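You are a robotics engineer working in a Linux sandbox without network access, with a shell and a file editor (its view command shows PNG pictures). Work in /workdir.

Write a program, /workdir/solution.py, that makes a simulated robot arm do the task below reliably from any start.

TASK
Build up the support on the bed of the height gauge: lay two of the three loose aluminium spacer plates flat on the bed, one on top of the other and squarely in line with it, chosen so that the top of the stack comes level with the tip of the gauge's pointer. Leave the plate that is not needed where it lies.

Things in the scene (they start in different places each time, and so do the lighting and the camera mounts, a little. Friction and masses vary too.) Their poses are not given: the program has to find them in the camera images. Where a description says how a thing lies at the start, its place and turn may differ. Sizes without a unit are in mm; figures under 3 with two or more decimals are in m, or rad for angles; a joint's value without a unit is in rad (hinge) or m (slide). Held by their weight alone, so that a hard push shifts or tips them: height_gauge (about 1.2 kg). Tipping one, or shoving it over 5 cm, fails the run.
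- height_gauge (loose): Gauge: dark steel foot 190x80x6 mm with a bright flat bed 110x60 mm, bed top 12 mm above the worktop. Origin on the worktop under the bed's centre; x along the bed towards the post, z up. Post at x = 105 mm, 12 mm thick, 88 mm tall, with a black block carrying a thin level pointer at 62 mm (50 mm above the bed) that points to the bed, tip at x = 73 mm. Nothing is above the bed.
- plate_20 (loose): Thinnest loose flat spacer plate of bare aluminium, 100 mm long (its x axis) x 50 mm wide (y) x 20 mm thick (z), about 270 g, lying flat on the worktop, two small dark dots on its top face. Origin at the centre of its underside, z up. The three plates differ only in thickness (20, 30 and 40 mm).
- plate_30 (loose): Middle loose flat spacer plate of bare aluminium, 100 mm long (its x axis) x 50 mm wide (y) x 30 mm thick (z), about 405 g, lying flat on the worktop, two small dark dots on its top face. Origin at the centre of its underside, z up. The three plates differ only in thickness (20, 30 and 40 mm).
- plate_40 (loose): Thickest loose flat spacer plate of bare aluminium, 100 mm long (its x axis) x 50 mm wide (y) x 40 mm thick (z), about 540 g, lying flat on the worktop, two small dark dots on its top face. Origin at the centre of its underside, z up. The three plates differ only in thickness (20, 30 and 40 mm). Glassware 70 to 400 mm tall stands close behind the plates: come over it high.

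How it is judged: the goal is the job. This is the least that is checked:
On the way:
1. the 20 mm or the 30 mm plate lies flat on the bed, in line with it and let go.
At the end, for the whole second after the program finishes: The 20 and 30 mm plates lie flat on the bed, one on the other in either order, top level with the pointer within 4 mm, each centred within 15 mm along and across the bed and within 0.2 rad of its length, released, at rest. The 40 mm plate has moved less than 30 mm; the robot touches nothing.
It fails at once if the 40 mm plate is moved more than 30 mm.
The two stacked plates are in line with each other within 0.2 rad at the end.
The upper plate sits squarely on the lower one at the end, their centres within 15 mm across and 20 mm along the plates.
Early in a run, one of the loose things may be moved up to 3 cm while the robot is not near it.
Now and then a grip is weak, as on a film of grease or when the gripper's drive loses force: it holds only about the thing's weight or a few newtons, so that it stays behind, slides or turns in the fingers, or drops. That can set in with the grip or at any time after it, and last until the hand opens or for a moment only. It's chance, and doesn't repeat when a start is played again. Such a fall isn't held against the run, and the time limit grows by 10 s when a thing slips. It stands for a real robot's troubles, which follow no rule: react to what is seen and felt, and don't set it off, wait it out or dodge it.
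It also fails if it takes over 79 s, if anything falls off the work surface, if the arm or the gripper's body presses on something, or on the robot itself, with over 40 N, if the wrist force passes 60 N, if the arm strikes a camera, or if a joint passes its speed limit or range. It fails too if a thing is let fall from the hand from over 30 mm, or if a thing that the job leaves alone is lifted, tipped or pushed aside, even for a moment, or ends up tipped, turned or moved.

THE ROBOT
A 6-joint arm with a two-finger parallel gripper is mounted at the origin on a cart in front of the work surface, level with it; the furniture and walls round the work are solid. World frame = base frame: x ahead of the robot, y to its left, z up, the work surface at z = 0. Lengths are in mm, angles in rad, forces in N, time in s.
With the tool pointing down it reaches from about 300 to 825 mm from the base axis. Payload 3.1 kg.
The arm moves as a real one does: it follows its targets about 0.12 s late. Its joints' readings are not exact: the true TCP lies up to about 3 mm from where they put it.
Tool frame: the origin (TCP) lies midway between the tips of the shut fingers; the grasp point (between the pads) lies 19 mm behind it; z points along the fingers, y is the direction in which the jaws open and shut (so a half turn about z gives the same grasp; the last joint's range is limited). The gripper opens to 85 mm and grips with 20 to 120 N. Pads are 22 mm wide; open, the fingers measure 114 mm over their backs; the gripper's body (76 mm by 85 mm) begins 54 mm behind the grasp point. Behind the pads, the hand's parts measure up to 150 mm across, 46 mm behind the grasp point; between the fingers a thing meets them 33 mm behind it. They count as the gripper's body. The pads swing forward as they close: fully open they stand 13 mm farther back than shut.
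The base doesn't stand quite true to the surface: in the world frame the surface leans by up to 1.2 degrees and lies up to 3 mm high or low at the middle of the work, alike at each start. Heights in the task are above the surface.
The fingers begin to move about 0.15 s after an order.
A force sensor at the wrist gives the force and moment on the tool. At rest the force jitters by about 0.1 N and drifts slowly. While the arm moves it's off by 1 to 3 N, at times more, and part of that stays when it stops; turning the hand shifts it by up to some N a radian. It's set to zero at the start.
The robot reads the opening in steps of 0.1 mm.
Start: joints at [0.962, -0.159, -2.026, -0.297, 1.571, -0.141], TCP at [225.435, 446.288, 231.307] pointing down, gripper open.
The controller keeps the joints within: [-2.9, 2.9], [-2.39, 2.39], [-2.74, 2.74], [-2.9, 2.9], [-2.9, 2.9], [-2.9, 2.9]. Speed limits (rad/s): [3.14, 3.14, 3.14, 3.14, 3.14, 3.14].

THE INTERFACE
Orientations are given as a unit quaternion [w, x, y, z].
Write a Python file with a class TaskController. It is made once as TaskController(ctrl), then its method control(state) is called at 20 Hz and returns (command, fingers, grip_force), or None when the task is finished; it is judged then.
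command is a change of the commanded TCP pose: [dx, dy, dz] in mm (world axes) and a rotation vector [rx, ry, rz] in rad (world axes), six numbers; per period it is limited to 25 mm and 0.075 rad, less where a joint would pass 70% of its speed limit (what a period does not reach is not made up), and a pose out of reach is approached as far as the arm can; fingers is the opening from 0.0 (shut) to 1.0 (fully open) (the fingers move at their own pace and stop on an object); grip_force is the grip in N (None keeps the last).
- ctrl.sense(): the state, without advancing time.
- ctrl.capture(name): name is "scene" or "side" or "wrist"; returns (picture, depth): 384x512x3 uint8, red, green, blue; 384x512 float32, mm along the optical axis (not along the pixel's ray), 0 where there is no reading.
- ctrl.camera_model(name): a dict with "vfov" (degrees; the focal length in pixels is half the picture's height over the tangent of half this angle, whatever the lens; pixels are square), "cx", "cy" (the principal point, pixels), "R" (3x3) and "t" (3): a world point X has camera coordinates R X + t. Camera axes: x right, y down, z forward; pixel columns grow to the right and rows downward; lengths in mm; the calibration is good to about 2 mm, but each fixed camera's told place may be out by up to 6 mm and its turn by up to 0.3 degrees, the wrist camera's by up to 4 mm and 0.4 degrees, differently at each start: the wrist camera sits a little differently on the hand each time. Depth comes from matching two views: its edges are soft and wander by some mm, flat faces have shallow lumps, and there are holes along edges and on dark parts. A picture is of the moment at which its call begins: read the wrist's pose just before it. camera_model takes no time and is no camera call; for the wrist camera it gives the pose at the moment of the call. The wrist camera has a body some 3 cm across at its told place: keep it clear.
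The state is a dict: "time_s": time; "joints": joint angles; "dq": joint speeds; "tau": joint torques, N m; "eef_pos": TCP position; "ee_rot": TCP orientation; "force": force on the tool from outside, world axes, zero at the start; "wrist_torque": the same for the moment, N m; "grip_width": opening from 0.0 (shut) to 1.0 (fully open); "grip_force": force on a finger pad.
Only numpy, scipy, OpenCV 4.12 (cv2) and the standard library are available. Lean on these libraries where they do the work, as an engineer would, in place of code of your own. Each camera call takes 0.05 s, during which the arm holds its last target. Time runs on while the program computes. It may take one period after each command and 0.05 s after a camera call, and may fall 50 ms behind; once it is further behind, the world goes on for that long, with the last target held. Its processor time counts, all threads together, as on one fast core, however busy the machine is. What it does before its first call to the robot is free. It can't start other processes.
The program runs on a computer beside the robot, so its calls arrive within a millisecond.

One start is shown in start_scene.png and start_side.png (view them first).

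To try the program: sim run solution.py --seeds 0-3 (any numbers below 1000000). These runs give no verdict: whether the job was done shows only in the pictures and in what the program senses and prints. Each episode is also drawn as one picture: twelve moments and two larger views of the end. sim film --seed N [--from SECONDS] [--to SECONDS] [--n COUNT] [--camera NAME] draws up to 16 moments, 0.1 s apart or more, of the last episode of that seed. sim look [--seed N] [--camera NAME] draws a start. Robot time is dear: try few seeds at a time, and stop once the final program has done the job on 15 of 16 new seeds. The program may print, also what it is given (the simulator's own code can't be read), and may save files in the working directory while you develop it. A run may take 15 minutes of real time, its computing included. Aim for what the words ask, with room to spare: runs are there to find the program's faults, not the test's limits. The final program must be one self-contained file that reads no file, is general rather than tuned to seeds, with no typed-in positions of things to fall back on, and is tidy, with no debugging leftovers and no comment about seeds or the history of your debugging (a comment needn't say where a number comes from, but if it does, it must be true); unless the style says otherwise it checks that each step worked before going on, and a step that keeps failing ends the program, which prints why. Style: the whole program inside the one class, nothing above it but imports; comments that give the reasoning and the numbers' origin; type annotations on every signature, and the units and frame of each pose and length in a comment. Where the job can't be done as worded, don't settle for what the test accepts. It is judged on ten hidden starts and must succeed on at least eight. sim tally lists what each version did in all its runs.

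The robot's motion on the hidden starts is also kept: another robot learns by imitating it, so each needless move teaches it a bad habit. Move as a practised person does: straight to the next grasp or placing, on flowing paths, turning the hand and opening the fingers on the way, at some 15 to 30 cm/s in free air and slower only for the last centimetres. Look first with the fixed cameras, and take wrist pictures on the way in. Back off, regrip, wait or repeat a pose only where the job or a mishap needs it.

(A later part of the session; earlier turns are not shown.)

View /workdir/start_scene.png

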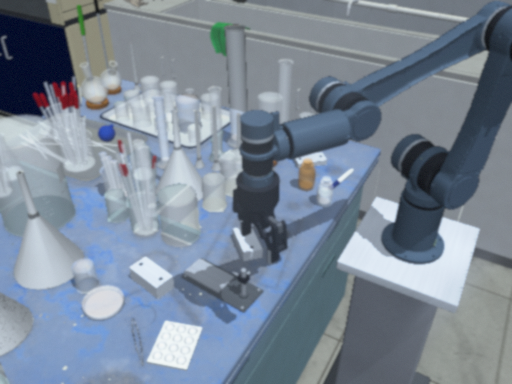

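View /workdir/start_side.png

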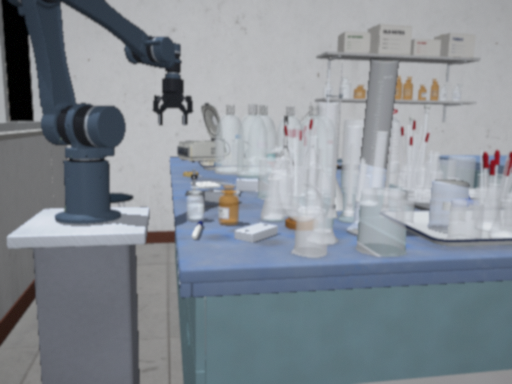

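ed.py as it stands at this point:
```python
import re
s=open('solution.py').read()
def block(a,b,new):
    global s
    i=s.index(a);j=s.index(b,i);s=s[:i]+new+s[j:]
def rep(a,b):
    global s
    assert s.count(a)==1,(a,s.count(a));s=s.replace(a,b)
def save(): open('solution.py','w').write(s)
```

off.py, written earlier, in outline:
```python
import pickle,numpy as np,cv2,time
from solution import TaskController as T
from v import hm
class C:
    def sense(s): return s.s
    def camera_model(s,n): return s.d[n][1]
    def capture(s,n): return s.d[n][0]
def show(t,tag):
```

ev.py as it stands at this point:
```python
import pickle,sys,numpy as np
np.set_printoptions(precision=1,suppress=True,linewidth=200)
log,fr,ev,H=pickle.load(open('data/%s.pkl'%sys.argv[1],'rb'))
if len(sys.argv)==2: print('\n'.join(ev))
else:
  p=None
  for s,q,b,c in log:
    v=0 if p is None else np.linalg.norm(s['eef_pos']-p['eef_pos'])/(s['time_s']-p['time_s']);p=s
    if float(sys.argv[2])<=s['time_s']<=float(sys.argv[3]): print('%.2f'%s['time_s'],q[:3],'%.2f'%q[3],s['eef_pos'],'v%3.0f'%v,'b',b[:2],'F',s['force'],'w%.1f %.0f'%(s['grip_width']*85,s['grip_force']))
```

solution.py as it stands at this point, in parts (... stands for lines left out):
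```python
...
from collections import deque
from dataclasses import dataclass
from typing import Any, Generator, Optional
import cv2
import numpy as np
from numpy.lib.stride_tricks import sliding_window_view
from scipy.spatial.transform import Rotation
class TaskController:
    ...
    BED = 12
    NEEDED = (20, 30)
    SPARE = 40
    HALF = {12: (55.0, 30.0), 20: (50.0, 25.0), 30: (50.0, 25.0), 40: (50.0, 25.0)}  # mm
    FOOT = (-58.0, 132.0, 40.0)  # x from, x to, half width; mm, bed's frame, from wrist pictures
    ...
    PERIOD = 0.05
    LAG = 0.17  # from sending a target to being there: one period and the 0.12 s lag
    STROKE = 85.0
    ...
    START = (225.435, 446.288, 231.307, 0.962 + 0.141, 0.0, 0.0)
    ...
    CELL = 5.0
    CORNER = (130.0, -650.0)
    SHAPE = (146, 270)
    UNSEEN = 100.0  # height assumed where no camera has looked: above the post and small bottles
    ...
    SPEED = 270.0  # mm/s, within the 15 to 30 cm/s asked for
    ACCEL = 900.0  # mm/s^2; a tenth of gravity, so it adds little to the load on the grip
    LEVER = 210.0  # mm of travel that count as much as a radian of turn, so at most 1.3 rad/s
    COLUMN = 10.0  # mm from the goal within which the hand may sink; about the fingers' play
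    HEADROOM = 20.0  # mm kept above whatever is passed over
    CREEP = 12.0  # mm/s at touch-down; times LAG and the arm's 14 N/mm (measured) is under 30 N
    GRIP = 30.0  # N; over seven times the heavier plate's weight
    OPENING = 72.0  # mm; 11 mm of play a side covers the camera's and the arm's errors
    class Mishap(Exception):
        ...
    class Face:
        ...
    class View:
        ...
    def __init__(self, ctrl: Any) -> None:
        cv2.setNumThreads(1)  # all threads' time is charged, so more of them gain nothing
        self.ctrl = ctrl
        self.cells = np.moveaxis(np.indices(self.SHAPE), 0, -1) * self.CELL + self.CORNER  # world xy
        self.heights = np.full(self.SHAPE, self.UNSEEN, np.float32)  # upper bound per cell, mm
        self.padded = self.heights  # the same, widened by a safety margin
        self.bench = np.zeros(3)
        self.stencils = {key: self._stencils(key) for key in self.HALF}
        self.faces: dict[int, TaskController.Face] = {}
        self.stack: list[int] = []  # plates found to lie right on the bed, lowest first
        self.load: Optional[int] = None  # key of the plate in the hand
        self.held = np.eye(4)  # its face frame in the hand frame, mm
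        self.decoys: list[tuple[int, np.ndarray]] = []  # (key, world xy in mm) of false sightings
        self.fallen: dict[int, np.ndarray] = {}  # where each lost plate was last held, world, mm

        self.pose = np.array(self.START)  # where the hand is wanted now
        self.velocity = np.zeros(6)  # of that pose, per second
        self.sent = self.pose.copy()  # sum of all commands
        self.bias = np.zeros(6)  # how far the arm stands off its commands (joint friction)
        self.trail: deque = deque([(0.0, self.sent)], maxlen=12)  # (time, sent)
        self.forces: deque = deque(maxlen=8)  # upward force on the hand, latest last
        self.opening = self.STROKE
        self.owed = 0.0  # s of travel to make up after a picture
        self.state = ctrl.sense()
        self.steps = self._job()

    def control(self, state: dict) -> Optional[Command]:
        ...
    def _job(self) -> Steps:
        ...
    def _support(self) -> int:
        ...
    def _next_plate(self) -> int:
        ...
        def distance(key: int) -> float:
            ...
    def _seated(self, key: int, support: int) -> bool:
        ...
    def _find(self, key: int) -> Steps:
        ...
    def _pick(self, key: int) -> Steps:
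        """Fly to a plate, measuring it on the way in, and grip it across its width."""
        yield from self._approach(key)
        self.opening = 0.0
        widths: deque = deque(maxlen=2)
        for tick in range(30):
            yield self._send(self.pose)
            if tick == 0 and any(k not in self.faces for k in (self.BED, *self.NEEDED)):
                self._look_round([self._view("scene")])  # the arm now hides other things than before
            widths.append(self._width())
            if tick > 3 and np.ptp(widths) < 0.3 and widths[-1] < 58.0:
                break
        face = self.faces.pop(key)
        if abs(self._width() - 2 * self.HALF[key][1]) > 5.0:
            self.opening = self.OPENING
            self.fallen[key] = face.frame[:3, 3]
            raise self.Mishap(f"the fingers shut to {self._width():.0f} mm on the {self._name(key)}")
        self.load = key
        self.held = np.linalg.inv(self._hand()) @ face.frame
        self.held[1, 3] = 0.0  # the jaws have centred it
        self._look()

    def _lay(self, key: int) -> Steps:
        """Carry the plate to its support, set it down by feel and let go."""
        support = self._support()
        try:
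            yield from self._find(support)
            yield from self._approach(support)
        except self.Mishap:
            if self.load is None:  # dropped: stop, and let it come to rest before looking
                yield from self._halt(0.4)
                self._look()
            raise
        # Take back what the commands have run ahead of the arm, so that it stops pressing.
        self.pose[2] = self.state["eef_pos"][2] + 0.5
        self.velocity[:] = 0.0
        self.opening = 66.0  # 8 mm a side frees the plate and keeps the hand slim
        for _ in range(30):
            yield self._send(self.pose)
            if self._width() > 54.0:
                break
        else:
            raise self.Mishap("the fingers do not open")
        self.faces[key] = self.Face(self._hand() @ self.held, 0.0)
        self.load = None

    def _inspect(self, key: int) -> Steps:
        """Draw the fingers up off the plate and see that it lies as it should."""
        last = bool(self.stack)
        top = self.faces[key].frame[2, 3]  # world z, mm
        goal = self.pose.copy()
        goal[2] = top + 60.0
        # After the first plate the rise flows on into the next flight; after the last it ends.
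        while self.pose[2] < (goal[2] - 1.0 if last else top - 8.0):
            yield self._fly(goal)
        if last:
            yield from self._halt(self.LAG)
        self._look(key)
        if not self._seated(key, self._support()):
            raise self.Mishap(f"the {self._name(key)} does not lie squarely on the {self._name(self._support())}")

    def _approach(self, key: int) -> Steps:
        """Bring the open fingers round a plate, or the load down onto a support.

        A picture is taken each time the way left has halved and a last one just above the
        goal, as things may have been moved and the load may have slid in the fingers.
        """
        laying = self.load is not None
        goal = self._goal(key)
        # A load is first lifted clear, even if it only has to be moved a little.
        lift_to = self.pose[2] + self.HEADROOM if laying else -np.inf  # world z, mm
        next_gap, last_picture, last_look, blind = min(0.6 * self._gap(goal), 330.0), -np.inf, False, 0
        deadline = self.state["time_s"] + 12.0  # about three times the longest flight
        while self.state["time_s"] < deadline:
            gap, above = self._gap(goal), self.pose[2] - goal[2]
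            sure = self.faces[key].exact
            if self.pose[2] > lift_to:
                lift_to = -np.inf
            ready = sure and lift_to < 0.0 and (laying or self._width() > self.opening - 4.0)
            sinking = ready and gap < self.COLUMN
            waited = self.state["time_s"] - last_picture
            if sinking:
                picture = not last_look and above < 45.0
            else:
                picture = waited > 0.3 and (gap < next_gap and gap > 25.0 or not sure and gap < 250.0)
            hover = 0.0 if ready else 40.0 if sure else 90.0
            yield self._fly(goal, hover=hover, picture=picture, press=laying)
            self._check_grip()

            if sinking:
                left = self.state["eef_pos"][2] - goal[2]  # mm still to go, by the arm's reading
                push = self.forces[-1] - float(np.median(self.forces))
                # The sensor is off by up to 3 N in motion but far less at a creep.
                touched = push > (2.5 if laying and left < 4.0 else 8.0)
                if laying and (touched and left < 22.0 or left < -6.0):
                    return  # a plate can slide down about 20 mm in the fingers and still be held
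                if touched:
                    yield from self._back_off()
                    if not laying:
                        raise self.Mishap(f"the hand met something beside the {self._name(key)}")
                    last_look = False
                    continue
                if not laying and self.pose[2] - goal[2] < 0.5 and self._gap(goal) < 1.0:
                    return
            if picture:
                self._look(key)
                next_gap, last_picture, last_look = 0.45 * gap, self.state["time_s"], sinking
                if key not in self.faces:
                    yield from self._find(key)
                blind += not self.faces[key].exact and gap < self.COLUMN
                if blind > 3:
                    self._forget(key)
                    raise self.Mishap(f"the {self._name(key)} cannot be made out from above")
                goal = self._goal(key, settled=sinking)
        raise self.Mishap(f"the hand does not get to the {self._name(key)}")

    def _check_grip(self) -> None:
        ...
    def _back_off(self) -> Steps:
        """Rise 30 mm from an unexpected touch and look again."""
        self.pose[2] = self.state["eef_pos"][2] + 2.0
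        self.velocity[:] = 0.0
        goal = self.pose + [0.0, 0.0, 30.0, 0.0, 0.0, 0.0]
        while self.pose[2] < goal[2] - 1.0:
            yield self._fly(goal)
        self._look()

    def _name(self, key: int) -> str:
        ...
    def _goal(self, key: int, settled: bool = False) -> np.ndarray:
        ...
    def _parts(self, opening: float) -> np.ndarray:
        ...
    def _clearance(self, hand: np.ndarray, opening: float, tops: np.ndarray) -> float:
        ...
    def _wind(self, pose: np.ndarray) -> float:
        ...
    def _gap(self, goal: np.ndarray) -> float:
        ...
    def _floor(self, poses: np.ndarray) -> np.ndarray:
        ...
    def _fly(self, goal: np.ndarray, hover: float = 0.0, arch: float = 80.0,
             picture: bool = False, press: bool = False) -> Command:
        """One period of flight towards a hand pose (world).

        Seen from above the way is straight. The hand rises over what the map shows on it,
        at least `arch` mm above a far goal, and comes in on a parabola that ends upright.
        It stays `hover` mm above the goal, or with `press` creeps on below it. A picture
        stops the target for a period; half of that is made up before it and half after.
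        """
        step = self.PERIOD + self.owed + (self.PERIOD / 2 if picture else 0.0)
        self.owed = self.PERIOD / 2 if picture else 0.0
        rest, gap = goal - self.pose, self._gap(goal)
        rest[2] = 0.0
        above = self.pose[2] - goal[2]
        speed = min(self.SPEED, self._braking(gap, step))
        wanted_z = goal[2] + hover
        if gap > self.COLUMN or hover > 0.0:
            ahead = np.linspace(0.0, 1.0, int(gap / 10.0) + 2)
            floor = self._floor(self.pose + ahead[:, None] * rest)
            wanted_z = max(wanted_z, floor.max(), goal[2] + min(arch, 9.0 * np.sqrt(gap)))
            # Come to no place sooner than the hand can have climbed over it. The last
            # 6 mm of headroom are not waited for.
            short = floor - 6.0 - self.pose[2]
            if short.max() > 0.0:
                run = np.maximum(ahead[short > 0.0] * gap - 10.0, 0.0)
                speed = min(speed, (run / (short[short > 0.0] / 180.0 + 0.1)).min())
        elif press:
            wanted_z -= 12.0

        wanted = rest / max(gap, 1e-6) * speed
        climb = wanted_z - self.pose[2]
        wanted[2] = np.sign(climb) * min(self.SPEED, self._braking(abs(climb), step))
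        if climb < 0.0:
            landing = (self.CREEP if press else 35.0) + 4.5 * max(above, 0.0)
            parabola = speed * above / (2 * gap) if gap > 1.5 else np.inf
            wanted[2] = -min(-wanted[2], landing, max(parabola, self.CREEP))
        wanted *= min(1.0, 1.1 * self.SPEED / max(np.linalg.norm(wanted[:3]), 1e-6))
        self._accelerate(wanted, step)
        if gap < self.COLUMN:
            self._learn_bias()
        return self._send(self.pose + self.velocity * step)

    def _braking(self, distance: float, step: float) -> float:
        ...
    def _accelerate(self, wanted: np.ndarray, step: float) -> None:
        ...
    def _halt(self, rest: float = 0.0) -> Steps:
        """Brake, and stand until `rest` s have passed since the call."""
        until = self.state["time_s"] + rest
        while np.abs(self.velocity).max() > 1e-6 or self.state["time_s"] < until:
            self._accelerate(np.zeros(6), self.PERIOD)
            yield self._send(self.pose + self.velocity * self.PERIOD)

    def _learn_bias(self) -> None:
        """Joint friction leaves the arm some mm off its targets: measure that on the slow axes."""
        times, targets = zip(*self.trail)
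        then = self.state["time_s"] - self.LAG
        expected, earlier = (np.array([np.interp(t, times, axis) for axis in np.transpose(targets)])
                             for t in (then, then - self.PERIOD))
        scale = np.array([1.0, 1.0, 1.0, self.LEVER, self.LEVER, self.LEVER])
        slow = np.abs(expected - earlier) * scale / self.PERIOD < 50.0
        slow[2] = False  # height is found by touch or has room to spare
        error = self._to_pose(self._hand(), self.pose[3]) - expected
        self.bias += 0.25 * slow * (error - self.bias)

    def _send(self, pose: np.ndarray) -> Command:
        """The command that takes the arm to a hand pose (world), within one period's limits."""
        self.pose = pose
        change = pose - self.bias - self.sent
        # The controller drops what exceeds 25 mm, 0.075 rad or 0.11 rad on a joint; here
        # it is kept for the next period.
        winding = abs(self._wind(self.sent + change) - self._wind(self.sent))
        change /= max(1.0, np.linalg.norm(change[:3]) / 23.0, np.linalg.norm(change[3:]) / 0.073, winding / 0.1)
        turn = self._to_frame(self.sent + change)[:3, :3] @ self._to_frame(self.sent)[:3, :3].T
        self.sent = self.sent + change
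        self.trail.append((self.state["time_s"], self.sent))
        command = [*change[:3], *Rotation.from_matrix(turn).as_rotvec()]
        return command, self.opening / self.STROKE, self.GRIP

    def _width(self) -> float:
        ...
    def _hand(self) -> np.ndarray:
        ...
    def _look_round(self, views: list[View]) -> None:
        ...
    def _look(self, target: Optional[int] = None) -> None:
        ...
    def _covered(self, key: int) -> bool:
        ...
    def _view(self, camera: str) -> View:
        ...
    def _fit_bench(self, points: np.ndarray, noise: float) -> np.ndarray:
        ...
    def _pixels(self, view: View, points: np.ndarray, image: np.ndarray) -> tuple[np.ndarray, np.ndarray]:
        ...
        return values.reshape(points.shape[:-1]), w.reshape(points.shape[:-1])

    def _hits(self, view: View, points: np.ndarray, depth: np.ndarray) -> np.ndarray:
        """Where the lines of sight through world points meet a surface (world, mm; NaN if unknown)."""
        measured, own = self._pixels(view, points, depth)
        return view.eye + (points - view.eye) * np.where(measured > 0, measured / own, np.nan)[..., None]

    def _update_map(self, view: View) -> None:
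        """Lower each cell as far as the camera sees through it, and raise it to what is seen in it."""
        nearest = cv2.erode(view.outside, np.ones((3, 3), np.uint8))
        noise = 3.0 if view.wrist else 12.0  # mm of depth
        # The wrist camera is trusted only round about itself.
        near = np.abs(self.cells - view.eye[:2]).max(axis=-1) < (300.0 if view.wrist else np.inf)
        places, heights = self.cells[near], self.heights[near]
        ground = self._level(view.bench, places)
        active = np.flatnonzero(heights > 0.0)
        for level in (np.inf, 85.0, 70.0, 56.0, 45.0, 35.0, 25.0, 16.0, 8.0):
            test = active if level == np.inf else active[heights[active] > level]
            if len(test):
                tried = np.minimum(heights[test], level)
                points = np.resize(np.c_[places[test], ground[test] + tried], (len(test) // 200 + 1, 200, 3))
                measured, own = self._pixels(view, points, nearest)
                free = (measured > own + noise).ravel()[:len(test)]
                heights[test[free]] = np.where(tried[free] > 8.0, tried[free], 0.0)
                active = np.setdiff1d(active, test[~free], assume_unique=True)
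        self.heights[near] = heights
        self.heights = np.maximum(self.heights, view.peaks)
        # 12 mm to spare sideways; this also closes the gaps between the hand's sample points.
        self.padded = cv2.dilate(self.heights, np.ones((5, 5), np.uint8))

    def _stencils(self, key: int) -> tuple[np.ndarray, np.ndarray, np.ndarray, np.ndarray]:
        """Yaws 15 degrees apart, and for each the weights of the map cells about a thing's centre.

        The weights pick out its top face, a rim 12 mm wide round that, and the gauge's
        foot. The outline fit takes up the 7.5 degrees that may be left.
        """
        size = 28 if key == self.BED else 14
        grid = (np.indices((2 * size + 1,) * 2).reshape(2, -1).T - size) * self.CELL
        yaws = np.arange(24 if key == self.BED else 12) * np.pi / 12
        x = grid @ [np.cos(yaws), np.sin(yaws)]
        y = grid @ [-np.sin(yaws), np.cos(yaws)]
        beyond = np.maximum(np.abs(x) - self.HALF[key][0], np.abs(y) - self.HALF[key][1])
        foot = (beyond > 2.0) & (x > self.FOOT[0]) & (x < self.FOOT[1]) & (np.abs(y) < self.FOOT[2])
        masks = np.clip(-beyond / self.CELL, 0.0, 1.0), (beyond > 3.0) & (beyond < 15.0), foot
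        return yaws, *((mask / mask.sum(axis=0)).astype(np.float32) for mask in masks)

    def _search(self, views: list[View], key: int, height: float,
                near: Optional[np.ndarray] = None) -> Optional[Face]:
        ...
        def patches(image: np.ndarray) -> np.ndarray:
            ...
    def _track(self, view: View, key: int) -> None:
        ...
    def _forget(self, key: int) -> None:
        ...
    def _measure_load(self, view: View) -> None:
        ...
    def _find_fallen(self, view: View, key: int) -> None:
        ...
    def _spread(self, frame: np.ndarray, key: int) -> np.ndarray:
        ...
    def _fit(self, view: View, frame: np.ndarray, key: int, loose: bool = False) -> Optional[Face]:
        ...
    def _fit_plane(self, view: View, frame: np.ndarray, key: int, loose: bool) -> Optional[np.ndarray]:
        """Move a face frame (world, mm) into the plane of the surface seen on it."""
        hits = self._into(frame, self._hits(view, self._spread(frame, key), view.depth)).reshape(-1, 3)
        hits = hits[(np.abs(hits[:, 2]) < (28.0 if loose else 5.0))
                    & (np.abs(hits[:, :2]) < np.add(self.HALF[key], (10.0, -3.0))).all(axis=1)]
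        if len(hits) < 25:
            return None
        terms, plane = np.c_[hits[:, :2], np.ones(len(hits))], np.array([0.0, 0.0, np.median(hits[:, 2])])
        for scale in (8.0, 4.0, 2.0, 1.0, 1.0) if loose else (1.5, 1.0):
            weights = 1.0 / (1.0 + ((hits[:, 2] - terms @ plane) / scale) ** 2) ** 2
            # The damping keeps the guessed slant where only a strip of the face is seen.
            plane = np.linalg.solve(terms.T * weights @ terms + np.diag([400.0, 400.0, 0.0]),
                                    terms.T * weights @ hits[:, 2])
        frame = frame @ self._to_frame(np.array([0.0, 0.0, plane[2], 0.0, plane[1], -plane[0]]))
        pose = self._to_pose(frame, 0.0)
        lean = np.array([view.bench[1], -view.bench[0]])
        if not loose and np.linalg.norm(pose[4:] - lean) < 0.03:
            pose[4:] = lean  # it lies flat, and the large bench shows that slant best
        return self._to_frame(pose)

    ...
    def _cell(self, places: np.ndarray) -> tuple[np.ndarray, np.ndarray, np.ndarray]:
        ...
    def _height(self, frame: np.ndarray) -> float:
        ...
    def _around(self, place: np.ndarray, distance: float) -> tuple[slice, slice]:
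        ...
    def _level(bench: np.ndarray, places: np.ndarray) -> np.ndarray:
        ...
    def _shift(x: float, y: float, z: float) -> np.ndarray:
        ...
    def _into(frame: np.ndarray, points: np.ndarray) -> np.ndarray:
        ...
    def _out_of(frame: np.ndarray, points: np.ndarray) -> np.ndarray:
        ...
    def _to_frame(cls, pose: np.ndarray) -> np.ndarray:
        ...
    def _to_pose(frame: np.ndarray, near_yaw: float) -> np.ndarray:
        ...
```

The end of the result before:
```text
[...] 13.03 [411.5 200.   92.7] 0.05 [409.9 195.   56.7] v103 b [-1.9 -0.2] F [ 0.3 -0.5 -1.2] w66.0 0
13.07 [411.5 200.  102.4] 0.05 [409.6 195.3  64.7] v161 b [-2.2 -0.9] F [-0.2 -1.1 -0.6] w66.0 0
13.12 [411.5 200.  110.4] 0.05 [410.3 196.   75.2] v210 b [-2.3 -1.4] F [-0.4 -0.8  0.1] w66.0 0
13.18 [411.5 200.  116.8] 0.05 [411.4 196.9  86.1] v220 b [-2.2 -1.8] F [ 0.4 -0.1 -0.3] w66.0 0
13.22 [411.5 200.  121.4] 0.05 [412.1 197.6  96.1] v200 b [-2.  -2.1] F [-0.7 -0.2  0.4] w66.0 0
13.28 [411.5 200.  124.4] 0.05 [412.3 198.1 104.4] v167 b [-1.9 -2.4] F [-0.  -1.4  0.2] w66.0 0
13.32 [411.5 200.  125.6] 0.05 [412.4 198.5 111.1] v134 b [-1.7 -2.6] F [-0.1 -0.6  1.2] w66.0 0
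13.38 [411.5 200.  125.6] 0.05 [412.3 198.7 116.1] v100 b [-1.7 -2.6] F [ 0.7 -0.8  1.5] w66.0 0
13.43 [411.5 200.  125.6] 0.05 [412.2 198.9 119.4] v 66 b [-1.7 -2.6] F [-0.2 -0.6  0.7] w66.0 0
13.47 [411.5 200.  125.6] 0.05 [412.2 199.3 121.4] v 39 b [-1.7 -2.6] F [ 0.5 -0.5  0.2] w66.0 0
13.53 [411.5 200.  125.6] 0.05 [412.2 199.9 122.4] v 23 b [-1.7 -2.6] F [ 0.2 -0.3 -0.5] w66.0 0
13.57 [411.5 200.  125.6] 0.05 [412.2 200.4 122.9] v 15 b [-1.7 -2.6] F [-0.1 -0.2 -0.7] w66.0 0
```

```bash
cd /workdir; cat > e3.py <<'E'
import ed
from ed import block,rep
block("    def _learn_bias(","    def _send(","")
rep('''        if gap < self.COLUMN:
            self._learn_bias()
''','')
rep("pose - self.bias - self.sent","pose - self.sent")
rep('''        self.trail.append((self.state["time_s"], self.sent))
''','')
block("        self.bias = np.zeros(6)","        self.forces: deque","")
rep('''        self.heights = np.full(self.SHAPE, self.UNSEEN, np.float32)  # upper bound per cell, mm
        self.padded = self.heights  # the same, widened by a safety margin
''','''        self.things = np.zeros(self.SHAPE, np.float32)  # height of what has been seen in each cell, mm
        self.hidden = np.full(self.SHAPE, self.UNSEEN, np.float32)  # height of what could hide in it
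        self.heights = self.padded = self.hidden  # the greater of the two, and that widened by a margin
''')
block("    def _update_map(","    def _stencils(",'''    def _update_map(self, view: View) -> None:
        """Lower each cell as far as the camera sees through it, and raise it to what is seen in it."""
        nearest = cv2.erode(view.outside, np.ones((3, 3), np.uint8))
        noise = 3.0 if view.wrist else 12.0  # mm of depth
        cut = self._around(view.eye, 350.0 if view.wrist else 2000.0)
        cells, things, hidden = self.cells[cut], self.things[cut], self.hidden[cut]
        ground = self._level(view.bench, cells)

        def free(height: Any) -> np.ndarray:
            measured, own = self._pixels(view, np.dstack([cells, ground + height]), nearest)
            return measured > own + noise

        # A thing seen before may overhang, so it is only cleared from its top downwards.
        clearing = free(things)
        for level in (85.0, 65.0, 47.0, 35.0, 25.0, 16.0, 8.0):
            through = free(level)
            clearing &= through | (things <= level)
            left = level if level > 8.0 else 0.0
            np.minimum(things, left, out=things, where=clearing)
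            np.minimum(hidden, left, out=hidden, where=through)
        np.maximum(self.things, view.peaks, out=self.things)
        self.heights = np.maximum(self.things, self.hidden)
        # 12 mm to spare sideways; this also closes the gaps between the hand's sample points.
        self.padded = cv2.dilate(self.heights, np.ones((5, 5), np.uint8))

''')
rep('''        if len(hits) < 25:
            return None
''','''        if len(hits) < 60:  # under a quarter of the face: keep the guess, if that was a good one
            return None if loose or len(hits) < 15 else frame
''')
rep('''        yield from self._approach(key)
        self.opening = 0.0
''','''        goal = yield from self._approach(key)
        self.opening = 0.0  # the fingers start late, so they are ordered during the last millimetres
''')
rep('''            yield self._send(self.pose)
            if tick == 0 and any(''','''            yield self._fly(goal)
            if tick == 3 and any(''')
rep('''        self.held[1, 3] = 0.0  # the jaws have centred it
        self._look()
''','''        self.held[1, 3] = 0.0  # the jaws have centred it
''')
rep("def _approach(self, key: int) -> Steps:","def _approach(self, key: int) -> Generator[Command, None, np.ndarray]:")
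rep('''may have slid in the fingers.
''','''may have slid in the fingers.
        Returns the goal as last seen (hand pose, world).
''')
rep("return  # a plate can slide","return goal  # a plate can slide")
rep('''self.pose[2] - goal[2] < 0.5 and self._gap(goal) < 1.0:
                    return
''','''self.pose[2] - goal[2] < 6.0 and self._gap(goal) < 1.0:
                    return goal
''')
rep('''        next_gap, last_picture, last_look, blind = min(0.6 * self._gap(goal), 330.0), -np.inf, False, 0
''','''        # A plate comes into view 240 mm off; a support already measured needs only a close look.
        next_gap = min(0.6 * self._gap(goal), 90.0 if laying and self.faces[key].exact else 240.0)
        last_picture, last_look, blind = self.state["time_s"], False, 0
''')
rep("picture = waited > 0.3 and (gap < next_gap and gap > 25.0 or not sure and gap < 250.0)","picture = waited > 0.35 and (25.0 < gap < next_gap or not sure and gap < 200.0)")
rep("0.45 * gap, self","0.4 * gap, self")
ed.save()
E
python3 e3.py; sed -i 's/self.bias.copy()/np.zeros(2)/' wrap.txt
cat > rp.py <<'E'
import sys
from off import *
def replay(name,cb=None):
    log,fr,ev,H=pickle.load(open('data/%s.pkl'%name,'rb'))
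    return log,fr,ev
if __name__=='__main__':
    log,fr,ev=replay(sys.argv[1]);c=C();c.s=log[0][0];t=T(c);o=[]
    for n,s,im,m in fr:
        c.s=s;c.d={n:(im,m)};t.state=s
        if n!='wrist':
            if s['time_s']<.3:t._update_map(t._view(n))
            continue
        held=abs(s['grip_width']*85-49)<2
        if held and t.load is None:
            t.load=20 if not t._covered(12) else 30;t.held=t._shift(0,0,t.load-5);t.faces.pop(t.load,0)
        if not held and t.load: t.faces[t.load]=t.Face(t._hand()@t.held,0);t.load=None
        t0=time.process_time();t._look();show(t,'%.2f %.3f'%(s['time_s'],time.process_time()-t0));o.append(pic(t))
    o=(o+[o[-1]]*16)[:16]
    cv2.imwrite('a.png',np.vstack([np.hstack(o[i:i+4]) for i in range(0,16,4)]))
E
OMP_NUM_THREADS=1 python3 rp.py r2458582 | cut -c1-150
```

View /workdir/a.png

```text
0.10 0.341 12 E 1.00 h12.0 [411.3  205.15  -3.08] | 20 E 1.00 h20.0 [464.08 445.06   1.11]
0.78 0.035 12 E 1.00 h11.9 [411.06 204.33  -3.1 ] | 20 E 1.00 h20.0 [463.99 444.07   1.1 ]
1.18 0.034 12 E 1.00 h11.9 [411.06 204.33  -3.1 ] | 20 E 1.00 h20.1 [463.95 442.96   1.11]
1.48 0.028 12 E 1.00 h11.8 [411.06 204.33  -3.1 ] | 20 E 1.00 h20.1 [464.18 442.2    1.1 ]
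2.17 0.029 12 E 1.00 h11.8 [411.06 204.33  -3.1 ]
3.12 0.032 12 E 1.00 h12.0 [411.06 204.33  -3.1 ]
3.52 0.049 12 E 1.00 h12.1 [409.11 202.16  -3.1 ] | 40 E 1.00 h40.1 [406.16  83.05   0.24]
4.12 0.040 12 E 1.00 h11.8 [408.64 201.29  -3.09] | 40 E 1.00 h40.1 [405.37  83.16   0.24]
5.17 0.038 12 E 1.00 h11.8 [408.64 201.29  -3.09] | 20 E 1.00 h32.1 [409.94 199.46   0.05] | 40 E 1.00 h40.2 [404.71  82.63   0.25]
6.67 0.048 12 E 1.00 h11.9 [408.64 201.29  -3.09] | 20 E 1.00 h32.0 [409.46 199.51   0.06] | 30 c 1.00 h30.6 [ 396.   -287.91    1.43] | 40 E 1.00 h40
7.08 0.035 12 E 1.00 h12.8 [408.64 201.29  -3.09] | 20 E 1.00 h32.9 [409.46 199.51   0.06] | 30 c 1.00 h30.4 [ 396.   -287.91    1.43] | 40 E 1.00 h40
7.47 0.016 12 E 1.00 h14.1 [408.64 201.29  -3.09] | 20 E 1.00 h34.2 [409.46 199.51   0.06] | 30 E 1.00 h30.1 [ 394.4  -287.51    1.42] | 40 E 1.00 h41
8.18 0.019 12 E 1.00 h15.3 [408.64 201.29  -3.09] | 20 E 1.00 h35.4 [409.46 199.51   0.06] | 30 E 1.00 h30.1 [ 393.28 -287.65    1.41] | 40 E 1.00 h42
8.88 0.022 12 E 1.00 h15.3 [408.64 201.29  -3.09] | 20 E 1.00 h35.4 [409.46 199.51   0.06] | 40 E 1.00 h42.2 [401.7   82.73   0.26]
10.47 0.032 12 E 1.00 h12.8 [408.64 201.29  -3.09] | 20 E 1.00 h33.0 [409.46 199.51   0.06] | 40 E 1.00 h40.1 [402.12  81.82   0.25]
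11.07 0.045 12 E 1.00 h11.7 [408.64 201.29  -3.09] | 20 E 1.00 h32.1 [408.98 198.81   0.05] | 40 E 1.00 h40.0 [404.03  82.21   0.24]
11.43 0.044 12 E 1.00 h11.7 [408.64 201.29  -3.09] | 20 E 1.00 h32.3 [409.79 199.09   0.06] | 40 E 1.00 h40.1 [404.68  83.06   0.24]
11.93 0.028 12 E 1.00 h11.8 [408.64 201.29  -3.09] | 20 E 1.00 h32.4 [409.79 199.09   0.06] | 40 E 1.00 h40.1 [405.24  82.93   0.24]
13.57 0.023 12 E 1.00 h11.8 [408.64 201.29  -3.09] | 20 E 1.00 h32.4 [409.79 199.09   0.06] | 40 E 1.00 h40.1 [405.2   83.21   0.24]
```

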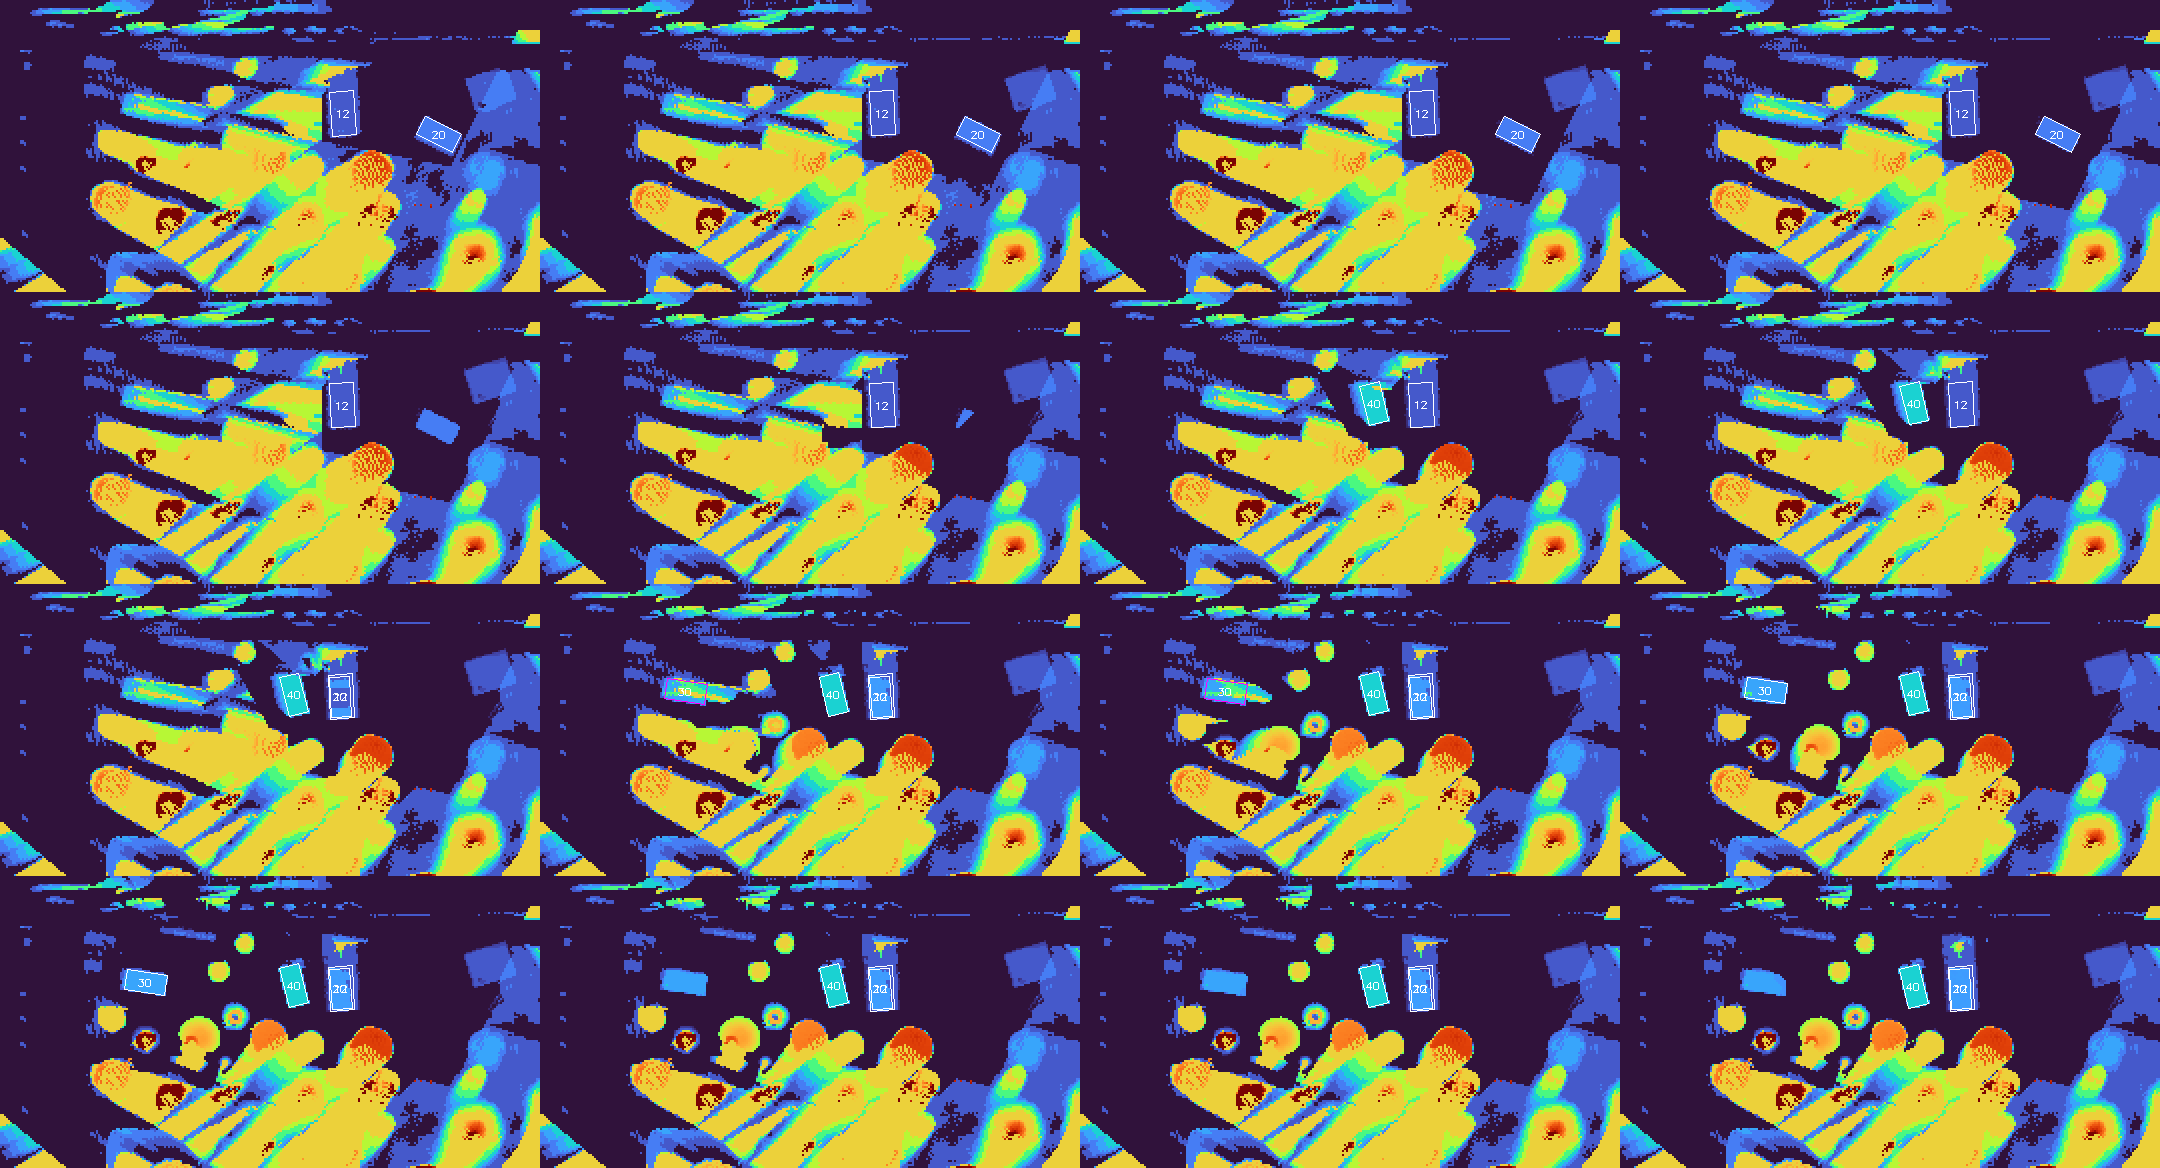

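```bash
cd /workdir; cat solution.py wrap.txt > dev.py; sim run dev.py --seeds 0,1,2,5 || sim run dev.py --seeds 0-2
```

```text
seed 0: ran (14.0 s)
  peaks (forces smoothed over 0.04 s; joint_speed as a share of its limit): {'wrist_N': 10.41, 'joint_speed': 0.44}
  printed:
      seated 20 12 True [0.82, -0.9, 19.17, 0.02, -0.0, 0.0]
      seated 20 12 True [0.82, -0.9, 19.17, 0.02, -0.0, 0.0]
      seated 30 20 True [0.6, 1.69, 29.16, -0.0, 0.0, 0.0]
    Done: the stack is in line with the bed and level with the pointer.
    log r8355604 [(20, 11, 0), (12, 24, 0), (30, 11, 12), (20, 39, 0)]
seed 1: ran (13.3 s)
  peaks (forces smoothed over 0.04 s; joint_speed as a share of its limit): {'wrist_N': 8.07, 'joint_speed': 0.6}
  printed:
      seated 30 12 True [-1.11, -0.38, 29.13, 0.0, -0.0, -0.0]
      seated 30 12 True [-1.11, -0.38, 29.13, 0.0, -0.0, -0.0]
      seated 20 30 True [3.39, 0.76, 19.97, -0.01, -0.0, 0.0]
    Done: the stack is in line with the bed and level with the pointer.
    log r9188061 [(30, 11, 6), (12, -16, 0), (20, 11, 12), (30, 11, 0)]
seed 2: ran (13.21 s, 0.06 s of it while the program computed)
  peaks (forces smoothed over 0.04 s; joint_speed as a share of its limit): {'wrist_N': 8.99, 'joint_speed': 0.34}
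  printed:
      seated 20 12 True [-0.81, -1.07, 19.52, 0.0, 0.0, -0.0]
      seated 20 12 True [-0.81, -1.07, 19.52, 0.0, 0.0, -0.0]
      seated 30 20 True [0.86, 1.41, 30.03, 0.0, 0.0, -0.0]
    Done: the stack is in line with the bed and level with the pointer.
    log r3780323 [(20, 8, 6), (12, 7, 0), (30, 2, 12), (20, 36, 0)]
seed 5: ran (11.76 s, 0.06 s of it while the program computed)
  peaks (forces smoothed over 0.04 s; joint_speed as a share of its limit): {'wrist_N': 6.43, 'joint_speed': 0.34}
  printed:
      seated 20 12 True [-0.67, -0.93, 20.21, 0.0, 0.0, -0.0]
      seated 20 12 True [-0.67, -0.93, 20.21, 0.0, 0.0, -0.0]
      seated 30 20 True [1.77, -0.97, 29.95, 0.01, -0.0, 0.0]
    Done: the stack is in line with the bed and level with the pointer.
    log r4568182 [(20, 11, 12), (12, 7, 0), (30, 11, 0), (20, 19, 0)]
seed 0 drawn, picture: /workdir/pics/film_12_0.png
seed 1 drawn, picture: /workdir/pics/film_12_1.png
seed 2 drawn, picture: /workdir/pics/film_12_2.png
seed 5 drawn, picture: /workdir/pics/film_12_5.png
4 run
```

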